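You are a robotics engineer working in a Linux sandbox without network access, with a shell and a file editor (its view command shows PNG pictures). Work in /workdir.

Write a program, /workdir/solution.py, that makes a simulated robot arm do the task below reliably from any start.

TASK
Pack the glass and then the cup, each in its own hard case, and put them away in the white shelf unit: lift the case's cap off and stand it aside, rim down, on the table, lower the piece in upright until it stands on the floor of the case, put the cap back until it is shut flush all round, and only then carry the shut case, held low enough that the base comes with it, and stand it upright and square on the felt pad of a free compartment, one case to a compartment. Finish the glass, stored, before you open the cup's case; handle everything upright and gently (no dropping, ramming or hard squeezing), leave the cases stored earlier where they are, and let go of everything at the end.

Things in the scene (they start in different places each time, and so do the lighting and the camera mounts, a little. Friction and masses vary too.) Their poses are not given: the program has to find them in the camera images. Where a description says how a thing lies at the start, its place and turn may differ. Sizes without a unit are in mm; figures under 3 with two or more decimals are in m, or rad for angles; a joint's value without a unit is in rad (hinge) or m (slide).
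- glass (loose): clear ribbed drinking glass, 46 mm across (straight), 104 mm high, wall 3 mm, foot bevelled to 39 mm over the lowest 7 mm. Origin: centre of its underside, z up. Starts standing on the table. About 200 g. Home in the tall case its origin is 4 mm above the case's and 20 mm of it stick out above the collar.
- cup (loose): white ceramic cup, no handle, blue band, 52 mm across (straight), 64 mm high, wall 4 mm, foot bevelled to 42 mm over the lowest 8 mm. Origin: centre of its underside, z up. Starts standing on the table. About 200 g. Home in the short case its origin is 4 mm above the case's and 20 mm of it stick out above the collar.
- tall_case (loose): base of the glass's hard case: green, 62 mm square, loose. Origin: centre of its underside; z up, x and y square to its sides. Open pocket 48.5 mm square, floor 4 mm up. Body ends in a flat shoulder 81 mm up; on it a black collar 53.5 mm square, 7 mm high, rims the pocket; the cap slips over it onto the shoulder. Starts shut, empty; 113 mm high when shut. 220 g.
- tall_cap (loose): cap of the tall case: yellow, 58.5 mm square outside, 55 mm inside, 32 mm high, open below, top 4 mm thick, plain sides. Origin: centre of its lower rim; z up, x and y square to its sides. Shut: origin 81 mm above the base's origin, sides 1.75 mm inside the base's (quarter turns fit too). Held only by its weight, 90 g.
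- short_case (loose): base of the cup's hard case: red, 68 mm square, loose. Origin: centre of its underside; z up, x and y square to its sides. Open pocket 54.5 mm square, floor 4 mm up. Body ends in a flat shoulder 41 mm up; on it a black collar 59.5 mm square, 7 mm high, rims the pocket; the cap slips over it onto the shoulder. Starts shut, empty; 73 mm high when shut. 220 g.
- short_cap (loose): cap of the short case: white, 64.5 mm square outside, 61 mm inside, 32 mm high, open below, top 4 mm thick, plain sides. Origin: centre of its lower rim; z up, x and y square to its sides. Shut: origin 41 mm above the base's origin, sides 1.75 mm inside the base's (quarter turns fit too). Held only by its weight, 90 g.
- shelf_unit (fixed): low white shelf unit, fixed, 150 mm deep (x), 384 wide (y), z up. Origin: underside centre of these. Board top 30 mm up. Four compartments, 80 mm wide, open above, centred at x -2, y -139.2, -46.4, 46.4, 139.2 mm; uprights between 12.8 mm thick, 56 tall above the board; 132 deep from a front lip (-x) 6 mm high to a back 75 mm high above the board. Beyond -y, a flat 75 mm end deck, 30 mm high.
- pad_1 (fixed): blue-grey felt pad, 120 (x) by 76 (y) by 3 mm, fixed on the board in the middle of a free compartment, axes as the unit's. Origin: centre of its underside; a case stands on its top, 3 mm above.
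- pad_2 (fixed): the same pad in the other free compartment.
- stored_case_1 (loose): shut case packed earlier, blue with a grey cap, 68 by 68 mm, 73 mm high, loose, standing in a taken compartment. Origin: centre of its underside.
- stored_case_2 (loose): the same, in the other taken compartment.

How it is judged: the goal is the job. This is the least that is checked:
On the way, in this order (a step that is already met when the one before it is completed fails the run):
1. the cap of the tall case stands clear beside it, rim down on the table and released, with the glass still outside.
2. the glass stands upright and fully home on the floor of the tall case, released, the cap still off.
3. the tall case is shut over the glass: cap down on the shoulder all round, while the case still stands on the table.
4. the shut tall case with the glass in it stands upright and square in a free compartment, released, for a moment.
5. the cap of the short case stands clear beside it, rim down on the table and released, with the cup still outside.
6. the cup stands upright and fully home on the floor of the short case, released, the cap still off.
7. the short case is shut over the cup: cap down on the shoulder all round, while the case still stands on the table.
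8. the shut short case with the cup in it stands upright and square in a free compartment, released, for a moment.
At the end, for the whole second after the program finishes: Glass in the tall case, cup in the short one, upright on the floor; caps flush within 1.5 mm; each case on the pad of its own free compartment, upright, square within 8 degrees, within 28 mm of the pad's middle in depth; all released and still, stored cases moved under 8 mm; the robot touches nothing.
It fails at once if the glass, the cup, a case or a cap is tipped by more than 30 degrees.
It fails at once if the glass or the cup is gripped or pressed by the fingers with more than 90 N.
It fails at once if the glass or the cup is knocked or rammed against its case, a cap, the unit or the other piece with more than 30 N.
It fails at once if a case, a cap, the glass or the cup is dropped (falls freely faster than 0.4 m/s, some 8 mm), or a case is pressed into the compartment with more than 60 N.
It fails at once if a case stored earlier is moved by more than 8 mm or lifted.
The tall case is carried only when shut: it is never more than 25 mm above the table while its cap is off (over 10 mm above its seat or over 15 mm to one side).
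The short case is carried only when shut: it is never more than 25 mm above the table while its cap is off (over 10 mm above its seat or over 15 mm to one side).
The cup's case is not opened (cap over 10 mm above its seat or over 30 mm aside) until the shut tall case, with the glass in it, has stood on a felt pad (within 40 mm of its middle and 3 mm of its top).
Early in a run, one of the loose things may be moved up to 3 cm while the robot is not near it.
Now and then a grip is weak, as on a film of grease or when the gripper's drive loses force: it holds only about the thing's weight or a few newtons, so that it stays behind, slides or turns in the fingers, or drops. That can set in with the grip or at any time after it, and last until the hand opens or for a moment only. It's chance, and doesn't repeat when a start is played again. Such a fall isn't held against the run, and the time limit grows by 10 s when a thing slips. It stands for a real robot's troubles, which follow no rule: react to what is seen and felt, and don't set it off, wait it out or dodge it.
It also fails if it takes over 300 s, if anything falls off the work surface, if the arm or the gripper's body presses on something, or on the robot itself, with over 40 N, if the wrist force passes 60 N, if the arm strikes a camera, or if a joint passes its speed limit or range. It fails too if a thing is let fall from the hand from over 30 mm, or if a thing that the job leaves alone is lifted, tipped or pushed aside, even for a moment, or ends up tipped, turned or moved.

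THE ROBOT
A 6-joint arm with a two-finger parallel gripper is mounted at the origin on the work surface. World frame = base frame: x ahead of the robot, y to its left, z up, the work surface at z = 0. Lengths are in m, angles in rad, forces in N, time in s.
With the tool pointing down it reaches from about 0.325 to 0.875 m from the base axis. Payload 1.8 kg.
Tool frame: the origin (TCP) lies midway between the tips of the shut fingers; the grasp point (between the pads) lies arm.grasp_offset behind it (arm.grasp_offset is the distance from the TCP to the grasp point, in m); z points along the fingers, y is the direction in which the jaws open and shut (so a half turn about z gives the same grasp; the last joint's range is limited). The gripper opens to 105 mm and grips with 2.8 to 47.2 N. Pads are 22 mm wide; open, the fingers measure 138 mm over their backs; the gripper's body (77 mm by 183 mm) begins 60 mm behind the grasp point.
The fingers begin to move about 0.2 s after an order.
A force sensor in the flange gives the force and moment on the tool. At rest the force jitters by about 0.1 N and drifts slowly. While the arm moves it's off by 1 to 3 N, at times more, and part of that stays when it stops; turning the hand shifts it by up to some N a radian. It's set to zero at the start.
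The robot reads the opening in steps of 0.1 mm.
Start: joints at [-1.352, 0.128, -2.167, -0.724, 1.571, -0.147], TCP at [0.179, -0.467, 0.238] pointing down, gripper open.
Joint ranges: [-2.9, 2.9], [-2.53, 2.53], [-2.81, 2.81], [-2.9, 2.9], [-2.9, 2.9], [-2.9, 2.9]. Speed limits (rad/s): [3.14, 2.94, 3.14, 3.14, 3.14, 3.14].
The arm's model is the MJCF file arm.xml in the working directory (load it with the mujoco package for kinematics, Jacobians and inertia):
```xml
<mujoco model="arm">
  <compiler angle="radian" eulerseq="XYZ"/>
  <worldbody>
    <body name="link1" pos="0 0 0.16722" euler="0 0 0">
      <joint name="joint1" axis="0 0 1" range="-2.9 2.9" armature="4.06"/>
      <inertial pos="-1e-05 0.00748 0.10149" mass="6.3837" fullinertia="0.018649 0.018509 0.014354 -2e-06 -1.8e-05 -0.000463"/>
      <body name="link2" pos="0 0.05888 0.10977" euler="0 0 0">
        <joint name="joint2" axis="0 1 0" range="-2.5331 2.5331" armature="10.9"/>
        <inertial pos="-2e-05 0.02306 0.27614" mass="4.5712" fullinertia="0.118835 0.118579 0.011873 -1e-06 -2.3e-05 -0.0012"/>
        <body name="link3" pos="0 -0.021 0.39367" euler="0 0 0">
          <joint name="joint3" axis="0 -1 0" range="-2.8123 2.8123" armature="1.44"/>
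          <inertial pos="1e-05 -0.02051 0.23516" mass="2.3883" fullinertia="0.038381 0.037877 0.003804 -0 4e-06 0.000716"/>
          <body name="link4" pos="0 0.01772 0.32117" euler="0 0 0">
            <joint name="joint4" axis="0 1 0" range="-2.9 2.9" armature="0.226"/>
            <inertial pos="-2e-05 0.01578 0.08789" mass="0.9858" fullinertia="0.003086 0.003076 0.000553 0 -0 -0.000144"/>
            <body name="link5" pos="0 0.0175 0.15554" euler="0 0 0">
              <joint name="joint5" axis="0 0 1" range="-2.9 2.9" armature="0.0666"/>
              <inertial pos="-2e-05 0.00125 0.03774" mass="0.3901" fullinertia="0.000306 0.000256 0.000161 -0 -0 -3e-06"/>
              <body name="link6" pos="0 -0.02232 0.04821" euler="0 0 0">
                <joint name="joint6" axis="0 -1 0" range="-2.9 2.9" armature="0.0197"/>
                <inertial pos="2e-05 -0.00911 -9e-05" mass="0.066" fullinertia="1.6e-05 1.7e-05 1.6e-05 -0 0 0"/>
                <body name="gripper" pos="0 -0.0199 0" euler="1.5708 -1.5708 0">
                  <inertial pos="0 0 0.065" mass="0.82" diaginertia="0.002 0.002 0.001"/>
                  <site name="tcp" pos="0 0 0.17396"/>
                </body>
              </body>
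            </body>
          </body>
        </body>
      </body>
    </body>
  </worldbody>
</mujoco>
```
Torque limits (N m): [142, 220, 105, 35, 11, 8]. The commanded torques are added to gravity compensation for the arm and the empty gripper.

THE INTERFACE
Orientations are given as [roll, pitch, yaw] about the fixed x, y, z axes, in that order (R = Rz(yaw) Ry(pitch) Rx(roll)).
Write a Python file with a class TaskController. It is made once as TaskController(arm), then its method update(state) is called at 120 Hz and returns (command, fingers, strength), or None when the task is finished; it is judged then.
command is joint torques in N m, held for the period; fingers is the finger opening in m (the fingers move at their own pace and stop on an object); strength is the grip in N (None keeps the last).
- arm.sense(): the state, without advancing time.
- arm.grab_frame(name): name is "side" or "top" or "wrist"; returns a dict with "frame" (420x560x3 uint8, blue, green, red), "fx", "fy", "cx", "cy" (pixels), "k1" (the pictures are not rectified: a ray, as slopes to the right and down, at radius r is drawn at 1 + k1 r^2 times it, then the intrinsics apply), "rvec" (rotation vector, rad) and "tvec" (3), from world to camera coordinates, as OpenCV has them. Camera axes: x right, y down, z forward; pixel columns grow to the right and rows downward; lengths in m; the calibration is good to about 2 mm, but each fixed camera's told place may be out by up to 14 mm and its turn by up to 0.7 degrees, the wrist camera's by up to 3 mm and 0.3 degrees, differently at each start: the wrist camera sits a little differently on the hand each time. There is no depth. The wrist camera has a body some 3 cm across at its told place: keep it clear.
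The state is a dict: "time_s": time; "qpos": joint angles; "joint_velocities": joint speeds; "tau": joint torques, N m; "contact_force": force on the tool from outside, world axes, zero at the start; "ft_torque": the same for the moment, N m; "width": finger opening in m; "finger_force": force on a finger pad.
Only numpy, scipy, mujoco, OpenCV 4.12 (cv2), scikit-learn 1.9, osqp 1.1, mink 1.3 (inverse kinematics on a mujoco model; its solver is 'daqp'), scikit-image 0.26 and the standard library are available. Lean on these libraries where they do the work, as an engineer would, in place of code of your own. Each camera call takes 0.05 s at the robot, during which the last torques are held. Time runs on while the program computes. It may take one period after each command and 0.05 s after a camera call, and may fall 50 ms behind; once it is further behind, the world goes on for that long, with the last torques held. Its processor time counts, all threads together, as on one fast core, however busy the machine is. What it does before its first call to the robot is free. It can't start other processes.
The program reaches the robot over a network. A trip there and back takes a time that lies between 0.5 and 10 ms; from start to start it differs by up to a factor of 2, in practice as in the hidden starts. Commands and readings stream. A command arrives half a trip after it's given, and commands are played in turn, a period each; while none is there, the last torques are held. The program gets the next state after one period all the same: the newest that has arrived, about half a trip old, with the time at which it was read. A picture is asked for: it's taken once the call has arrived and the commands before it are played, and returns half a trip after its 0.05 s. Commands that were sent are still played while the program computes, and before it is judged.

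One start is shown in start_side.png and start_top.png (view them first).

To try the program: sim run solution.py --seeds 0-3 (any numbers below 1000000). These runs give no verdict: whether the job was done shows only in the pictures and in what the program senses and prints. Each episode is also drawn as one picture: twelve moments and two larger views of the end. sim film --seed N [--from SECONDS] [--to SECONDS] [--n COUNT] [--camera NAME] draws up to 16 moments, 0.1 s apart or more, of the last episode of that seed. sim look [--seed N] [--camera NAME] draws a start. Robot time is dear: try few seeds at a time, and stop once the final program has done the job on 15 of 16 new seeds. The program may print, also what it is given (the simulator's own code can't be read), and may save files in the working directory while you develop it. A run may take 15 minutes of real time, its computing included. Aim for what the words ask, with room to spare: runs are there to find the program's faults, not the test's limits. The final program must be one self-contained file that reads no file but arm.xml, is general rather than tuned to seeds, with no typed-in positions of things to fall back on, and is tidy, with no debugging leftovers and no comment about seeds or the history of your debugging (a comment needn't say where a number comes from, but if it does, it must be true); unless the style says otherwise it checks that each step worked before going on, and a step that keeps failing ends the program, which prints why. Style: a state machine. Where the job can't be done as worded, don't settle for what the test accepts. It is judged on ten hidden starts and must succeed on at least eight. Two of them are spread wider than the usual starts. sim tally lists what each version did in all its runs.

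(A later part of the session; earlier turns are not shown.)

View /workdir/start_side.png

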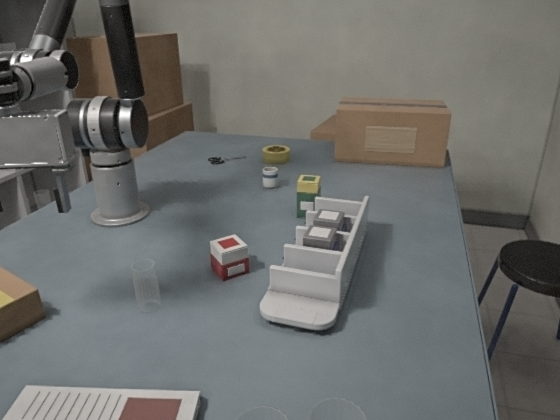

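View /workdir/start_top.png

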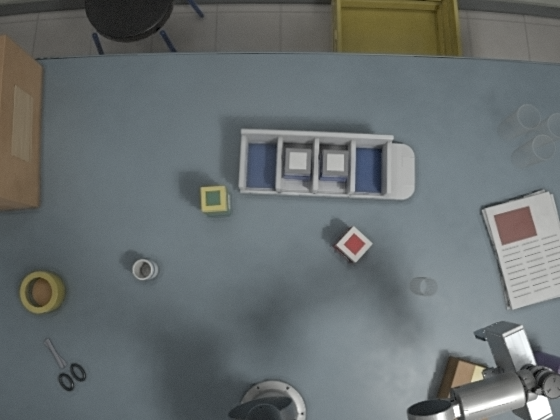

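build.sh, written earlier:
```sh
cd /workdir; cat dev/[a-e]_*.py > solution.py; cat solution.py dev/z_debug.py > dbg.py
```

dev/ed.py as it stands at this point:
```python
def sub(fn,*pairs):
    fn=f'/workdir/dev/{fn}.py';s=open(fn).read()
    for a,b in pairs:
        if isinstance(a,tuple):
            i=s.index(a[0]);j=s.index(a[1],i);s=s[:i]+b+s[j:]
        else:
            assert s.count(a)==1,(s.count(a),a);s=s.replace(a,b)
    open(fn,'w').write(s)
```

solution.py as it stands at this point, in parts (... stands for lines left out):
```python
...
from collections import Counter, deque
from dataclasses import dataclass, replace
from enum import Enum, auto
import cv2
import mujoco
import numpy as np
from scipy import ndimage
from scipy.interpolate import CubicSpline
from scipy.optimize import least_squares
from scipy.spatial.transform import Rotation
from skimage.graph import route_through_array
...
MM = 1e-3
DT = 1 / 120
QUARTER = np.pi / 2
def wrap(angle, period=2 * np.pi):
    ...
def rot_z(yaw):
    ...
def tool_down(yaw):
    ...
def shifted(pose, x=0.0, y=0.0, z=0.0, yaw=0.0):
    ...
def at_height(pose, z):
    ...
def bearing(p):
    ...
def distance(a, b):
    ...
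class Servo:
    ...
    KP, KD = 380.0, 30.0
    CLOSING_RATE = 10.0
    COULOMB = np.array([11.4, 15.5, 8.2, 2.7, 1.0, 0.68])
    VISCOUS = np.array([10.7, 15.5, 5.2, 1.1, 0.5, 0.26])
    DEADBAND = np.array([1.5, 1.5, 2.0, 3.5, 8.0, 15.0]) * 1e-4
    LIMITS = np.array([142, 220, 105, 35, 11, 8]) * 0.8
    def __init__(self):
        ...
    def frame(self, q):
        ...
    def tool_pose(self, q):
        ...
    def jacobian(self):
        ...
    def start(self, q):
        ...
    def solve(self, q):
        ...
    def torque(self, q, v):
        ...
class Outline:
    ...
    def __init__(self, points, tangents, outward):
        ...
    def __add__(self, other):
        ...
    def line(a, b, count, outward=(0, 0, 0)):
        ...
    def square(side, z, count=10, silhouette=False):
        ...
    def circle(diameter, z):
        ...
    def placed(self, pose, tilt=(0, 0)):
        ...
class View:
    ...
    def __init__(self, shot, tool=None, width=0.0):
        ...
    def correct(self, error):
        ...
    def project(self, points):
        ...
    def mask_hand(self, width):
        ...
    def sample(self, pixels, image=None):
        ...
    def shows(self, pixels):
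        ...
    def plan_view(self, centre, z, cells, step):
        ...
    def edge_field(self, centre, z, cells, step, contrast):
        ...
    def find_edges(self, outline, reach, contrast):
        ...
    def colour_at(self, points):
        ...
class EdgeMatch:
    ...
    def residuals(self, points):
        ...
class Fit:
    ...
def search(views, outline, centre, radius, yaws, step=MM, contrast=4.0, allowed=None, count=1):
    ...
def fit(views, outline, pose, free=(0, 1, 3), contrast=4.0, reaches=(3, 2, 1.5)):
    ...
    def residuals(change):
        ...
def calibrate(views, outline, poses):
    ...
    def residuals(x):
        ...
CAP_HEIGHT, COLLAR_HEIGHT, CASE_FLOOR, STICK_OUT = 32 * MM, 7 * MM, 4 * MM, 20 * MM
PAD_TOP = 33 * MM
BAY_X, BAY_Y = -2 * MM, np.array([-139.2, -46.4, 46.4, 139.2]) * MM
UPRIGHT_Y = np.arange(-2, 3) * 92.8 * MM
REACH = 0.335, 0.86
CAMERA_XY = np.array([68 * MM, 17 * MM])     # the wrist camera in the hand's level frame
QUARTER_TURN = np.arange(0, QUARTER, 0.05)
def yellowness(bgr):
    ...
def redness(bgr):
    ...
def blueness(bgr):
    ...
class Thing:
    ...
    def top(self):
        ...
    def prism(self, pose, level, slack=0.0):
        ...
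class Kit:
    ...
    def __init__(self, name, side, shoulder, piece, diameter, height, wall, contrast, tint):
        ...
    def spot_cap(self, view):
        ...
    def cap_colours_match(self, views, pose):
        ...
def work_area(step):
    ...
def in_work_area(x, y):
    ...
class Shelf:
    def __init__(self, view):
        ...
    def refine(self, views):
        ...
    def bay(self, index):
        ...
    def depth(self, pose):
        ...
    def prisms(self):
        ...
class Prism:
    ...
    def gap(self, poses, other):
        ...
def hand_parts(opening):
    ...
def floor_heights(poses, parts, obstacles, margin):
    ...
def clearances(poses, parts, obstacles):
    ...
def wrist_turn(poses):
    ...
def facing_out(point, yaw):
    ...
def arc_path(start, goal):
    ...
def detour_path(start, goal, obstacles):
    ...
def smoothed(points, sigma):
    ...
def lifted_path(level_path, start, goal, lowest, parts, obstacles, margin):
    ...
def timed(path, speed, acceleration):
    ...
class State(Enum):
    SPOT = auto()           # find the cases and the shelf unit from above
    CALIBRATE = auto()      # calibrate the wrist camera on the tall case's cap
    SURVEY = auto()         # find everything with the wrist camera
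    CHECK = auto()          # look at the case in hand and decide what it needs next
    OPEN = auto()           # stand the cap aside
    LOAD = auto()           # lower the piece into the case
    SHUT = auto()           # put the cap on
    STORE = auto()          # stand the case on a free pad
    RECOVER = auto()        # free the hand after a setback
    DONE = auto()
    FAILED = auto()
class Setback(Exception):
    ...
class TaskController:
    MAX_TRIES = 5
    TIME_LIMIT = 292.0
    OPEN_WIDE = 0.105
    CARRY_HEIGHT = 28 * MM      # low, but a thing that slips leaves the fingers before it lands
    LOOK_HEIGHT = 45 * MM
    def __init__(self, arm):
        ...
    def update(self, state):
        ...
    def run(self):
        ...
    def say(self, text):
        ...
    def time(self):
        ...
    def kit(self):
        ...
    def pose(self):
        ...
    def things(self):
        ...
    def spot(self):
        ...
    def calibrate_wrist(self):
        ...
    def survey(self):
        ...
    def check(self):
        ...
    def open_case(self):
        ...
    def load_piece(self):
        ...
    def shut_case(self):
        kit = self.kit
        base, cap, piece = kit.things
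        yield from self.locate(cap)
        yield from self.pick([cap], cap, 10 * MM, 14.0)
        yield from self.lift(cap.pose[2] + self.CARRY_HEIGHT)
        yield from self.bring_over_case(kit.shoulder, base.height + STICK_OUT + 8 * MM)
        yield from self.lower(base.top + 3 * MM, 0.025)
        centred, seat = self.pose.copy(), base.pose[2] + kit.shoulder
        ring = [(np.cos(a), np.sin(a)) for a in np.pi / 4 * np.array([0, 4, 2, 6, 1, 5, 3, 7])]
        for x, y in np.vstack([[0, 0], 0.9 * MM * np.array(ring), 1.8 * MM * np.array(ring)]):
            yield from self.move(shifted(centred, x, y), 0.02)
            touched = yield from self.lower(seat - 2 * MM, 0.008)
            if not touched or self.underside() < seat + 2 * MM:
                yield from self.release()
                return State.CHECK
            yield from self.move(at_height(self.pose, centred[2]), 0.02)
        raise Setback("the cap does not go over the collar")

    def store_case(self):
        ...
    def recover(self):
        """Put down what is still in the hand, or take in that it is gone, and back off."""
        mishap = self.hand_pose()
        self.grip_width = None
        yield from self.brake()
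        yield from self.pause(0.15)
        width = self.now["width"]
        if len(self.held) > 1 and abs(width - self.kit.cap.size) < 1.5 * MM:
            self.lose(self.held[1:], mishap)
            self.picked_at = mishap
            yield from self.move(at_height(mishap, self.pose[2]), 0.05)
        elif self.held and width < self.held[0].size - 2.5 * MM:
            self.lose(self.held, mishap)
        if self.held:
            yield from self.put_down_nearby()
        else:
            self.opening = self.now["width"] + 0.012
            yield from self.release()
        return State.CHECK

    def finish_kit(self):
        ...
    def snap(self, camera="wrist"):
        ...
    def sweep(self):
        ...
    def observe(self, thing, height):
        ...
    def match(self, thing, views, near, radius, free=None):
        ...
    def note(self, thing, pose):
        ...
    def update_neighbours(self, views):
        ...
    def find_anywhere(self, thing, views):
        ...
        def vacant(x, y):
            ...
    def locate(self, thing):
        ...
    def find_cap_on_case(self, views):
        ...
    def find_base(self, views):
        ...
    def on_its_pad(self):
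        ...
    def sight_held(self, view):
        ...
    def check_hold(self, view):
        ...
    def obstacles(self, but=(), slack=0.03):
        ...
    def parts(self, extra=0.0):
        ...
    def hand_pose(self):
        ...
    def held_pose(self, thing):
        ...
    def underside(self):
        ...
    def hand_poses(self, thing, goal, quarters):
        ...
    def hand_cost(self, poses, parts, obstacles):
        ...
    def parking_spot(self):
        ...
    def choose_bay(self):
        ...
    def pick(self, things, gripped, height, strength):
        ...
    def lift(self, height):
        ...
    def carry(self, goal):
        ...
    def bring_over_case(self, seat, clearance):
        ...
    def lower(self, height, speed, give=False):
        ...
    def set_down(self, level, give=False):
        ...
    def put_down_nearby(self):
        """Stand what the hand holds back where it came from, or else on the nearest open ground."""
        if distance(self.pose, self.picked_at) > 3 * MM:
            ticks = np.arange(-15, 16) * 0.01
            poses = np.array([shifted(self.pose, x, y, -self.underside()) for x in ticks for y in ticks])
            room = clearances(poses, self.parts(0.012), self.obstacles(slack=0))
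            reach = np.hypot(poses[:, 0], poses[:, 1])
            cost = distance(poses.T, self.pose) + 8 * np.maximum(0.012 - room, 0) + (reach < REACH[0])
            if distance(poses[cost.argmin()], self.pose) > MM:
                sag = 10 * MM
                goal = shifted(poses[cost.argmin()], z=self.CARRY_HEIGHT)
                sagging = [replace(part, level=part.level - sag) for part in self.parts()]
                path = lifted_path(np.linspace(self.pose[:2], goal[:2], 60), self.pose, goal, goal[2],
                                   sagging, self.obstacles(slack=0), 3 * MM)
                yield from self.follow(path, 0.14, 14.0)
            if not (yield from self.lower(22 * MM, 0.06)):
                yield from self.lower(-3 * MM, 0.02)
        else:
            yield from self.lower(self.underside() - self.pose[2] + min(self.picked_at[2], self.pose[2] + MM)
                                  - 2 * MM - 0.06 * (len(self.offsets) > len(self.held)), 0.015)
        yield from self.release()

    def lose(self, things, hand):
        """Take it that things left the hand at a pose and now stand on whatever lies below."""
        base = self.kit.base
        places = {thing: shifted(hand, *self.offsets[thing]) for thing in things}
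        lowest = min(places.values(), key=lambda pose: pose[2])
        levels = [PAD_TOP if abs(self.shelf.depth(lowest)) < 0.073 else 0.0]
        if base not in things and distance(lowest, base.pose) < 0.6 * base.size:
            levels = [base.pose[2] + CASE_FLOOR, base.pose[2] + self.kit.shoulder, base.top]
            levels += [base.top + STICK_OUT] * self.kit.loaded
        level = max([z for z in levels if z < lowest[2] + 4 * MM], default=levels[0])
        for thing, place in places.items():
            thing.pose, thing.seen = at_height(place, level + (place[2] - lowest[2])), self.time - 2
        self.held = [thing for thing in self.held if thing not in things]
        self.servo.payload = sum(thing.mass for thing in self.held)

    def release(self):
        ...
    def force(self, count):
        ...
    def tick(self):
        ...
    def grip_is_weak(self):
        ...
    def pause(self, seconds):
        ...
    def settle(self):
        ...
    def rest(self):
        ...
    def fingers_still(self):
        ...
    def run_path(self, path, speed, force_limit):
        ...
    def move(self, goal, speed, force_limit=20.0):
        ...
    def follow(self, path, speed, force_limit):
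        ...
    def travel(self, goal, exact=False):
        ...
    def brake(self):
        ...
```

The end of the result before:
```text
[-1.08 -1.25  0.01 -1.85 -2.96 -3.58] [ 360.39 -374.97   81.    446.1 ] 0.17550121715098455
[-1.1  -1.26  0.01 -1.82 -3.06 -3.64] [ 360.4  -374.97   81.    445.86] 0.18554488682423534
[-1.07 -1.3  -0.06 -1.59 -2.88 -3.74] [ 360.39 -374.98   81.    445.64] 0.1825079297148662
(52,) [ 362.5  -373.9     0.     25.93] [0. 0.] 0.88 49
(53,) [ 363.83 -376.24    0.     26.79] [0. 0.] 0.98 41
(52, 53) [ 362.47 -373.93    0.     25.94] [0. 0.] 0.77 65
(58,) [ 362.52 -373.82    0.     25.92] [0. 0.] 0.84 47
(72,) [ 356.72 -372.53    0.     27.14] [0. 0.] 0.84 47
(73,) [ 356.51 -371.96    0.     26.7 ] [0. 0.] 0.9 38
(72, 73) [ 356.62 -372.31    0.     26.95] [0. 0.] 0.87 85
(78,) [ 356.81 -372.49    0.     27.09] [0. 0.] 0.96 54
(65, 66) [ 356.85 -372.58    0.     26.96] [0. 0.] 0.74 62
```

```bash
cd /workdir; python - <<'E'
import sys;sys.path.insert(0,'/workdir/dev')
from ed import sub
sub('e_task',
(("            if not (yield from self.lower(22","        yield from self.release()\n\n    def lose"),'''        open_ground = distance(self.pose, self.picked_at) > 3 * MM and self.underside() > 30 * MM
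        if not (open_ground and (yield from self.lower(25 * MM, 0.04))):
            yield from self.lower(-3 * MM, 0.018)
'''),
(("            levels = [base.pose[2] + CASE_FLOOR","        level = max("),'''            if things[0].round:
                levels = [base.pose[2] + CASE_FLOOR, base.top - 8 * MM]
            else:
                levels = [base.pose[2] + self.kit.shoulder, base.top]
                levels += [base.top + STICK_OUT] * self.kit.loaded
'''))
E
sh dev/build.sh; time sim run dbg.py --seeds 0-2
```

```text
seed 0: ran (65.4 s, 4.53 s of it while the program computed)
  peaks (forces smoothed over 0.04 s; joint_speed as a share of its limit): {'wrist_N': 5.73, 'joint_speed': 0.62}
  printed:
       0.0 s  SPOT (tall case)
       0.4 s  CALIBRATE (tall case)
    log 460.883
       7.7 s  SURVEY (tall case)
      14.8 s  CHECK (tall case)
      21.1 s  OPEN (tall case)
      31.0 s  CHECK (tall case)
      32.9 s  LOAD (tall case)
      51.3 s  CHECK (tall case)
      52.8 s  SHUT (tall case)
    Traceback (most recent call last):
      File "/workdir/dbg.py", line 1364, in update
        try: r=super().update(st)
               ~~~~~~~~~~~~~~^^^^
      File "/workdir/dbg.py", line 689, in update
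        if next(self.machine, State.DONE) is State.DONE:
           ~~~~^^^^^^^^^^^^^^^^^^^^^^^^^^
      File "/workdir/dbg.py", line 712, in run
        state = yield from handlers[state]()
                ^^^^^^^^^^^^^^^^^^^^^^^^^^^^
      File "/workdir/dbg.py", line 862, in shut_case
        yield from self.release()
      File "/workdir/dbg.py", line 1253, in release
        self.lose(self.held, self.hand_pose())
        ~~~~~~~~~^^^^^^^^^^^^^^^^^^^^^^^^^^^^^
      File "/workdir/dbg.py", line 1241, in lose
        levels += [base.top + STICK_OUT] * self.kit.loaded
                  ~~~~~~~~~~~~~~~~~~~~~~~^~~~~~~~~~~~~~~~~
    TypeError: can't multiply sequence by non-int of type 'numpy.bool'
    
    cal [-1.14 -1.25 -0.06 -1.78 -3.24 -3.48] fric [11.89 16.69  8.32  2.79  1.    0.73]
seed 1: ran (82.93 s, 5.91 s of it while the program computed)
  peaks (forces smoothed over 0.04 s; joint_speed as a share of its limit): {'wrist_N': 6.54, 'joint_speed': 0.6}
  printed:
       0.0 s  SPOT (tall case)
       0.6 s  CALIBRATE (tall case)
    log 460.883
       7.9 s  SURVEY (tall case)
      15.8 s  CHECK (tall case)
      21.7 s  OPEN (tall case)
      32.2 s  CHECK (tall case)
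      33.9 s  LOAD (tall case)
      50.8 s  CHECK (tall case)
      52.3 s  SHUT (tall case)
      57.4 s  setback: the grip on the tall cap went weak
      57.4 s  RECOVER (tall case)
      58.9 s  CHECK (tall case)
      60.9 s  SHUT (tall case)
      66.5 s  setback: the grip on the tall cap went weak
      66.5 s  RECOVER (tall case)
      67.7 s  CHECK (tall case)
      69.6 s  SHUT (tall case)
    Traceback (most recent call last):
      File "/workdir/dbg.py", line 1364, in update
        try: r=super().update(st)
               ~~~~~~~~~~~~~~^^^^
      File "/workdir/dbg.py", line 689, in update
        if next(self.machine, State.DONE) is State.DONE:
           ~~~~^^^^^^^^^^^^^^^^^^^^^^^^^^
      File "/workdir/dbg.py", line 712, in run
        state = yield from handlers[state]()
                ^^^^^^^^^^^^^^^^^^^^^^^^^^^^
      File "/workdir/dbg.py", line 862, in shut_case
        yield from self.release()
      File "/workdir/dbg.py", line 1253, in release
        self.lose(self.held, self.hand_pose())
        ~~~~~~~~~^^^^^^^^^^^^^^^^^^^^^^^^^^^^^
      File "/workdir/dbg.py", line 1241, in lose
        levels += [base.top + STICK_OUT] * self.kit.loaded
                  ~~~~~~~~~~~~~~~~~~~~~~~^~~~~~~~~~~~~~~~~
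    TypeError: can't multiply sequence by non-int of type 'numpy.bool'
    
    cal [ 2.18 -0.69 -0.31 -2.16 -0.49 -3.07] fric [11.91 16.26  8.27  2.84  1.    0.73]
seed 2: ran (73.18 s, 5.67 s of it while the program computed)
  peaks (forces smoothed over 0.04 s; joint_speed as a share of its limit): {'wrist_N': 8.13, 'joint_speed': 0.59}
  printed:
       0.0 s  SPOT (tall case)
       0.4 s  CALIBRATE (tall case)
    log 460.883
       9.0 s  SURVEY (tall case)
      16.5 s  CHECK (tall case)
      22.6 s  OPEN (tall case)
      32.8 s  CHECK (tall case)
      34.6 s  LOAD (tall case)
      39.6 s  setback: the glass has shifted in the hand
      39.6 s  RECOVER (tall case)
      42.5 s  CHECK (tall case)
      44.2 s  LOAD (tall case)
      58.2 s  CHECK (tall case)
      59.8 s  SHUT (tall case)
    Traceback (most recent call last):
      File "/workdir/dbg.py", line 1364, in update
        try: r=super().update(st)
               ~~~~~~~~~~~~~~^^^^
      File "/workdir/dbg.py", line 689, in update
        if next(self.machine, State.DONE) is State.DONE:
           ~~~~^^^^^^^^^^^^^^^^^^^^^^^^^^
      File "/workdir/dbg.py", line 712, in run
        state = yield from handlers[state]()
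                ^^^^^^^^^^^^^^^^^^^^^^^^^^^^
      File "/workdir/dbg.py", line 862, in shut_case
        yield from self.release()
      File "/workdir/dbg.py", line 1253, in release
        self.lose(self.held, self.hand_pose())
        ~~~~~~~~~^^^^^^^^^^^^^^^^^^^^^^^^^^^^^
      File "/workdir/dbg.py", line 1241, in lose
        levels += [base.top + STICK_OUT] * self.kit.loaded
                  ~~~~~~~~~~~~~~~~~~~~~~~^~~~~~~~~~~~~~~~~
    TypeError: can't multiply sequence by non-int of type 'numpy.bool'
    
    cal [-0.05 -1.62 -1.38 -0.84  1.88  1.17] fric [11.87 16.86  8.51  2.79  1.    0.73]
seed 0 drawn, picture: /workdir/pics/film_5_0.png
seed 1 drawn, picture: /workdir/pics/film_5_1.png
seed 2 drawn, picture: /workdir/pics/film_5_2.png
3 run

real	1m58.759s
user	0m0.040s
sys	0m0.007s
```

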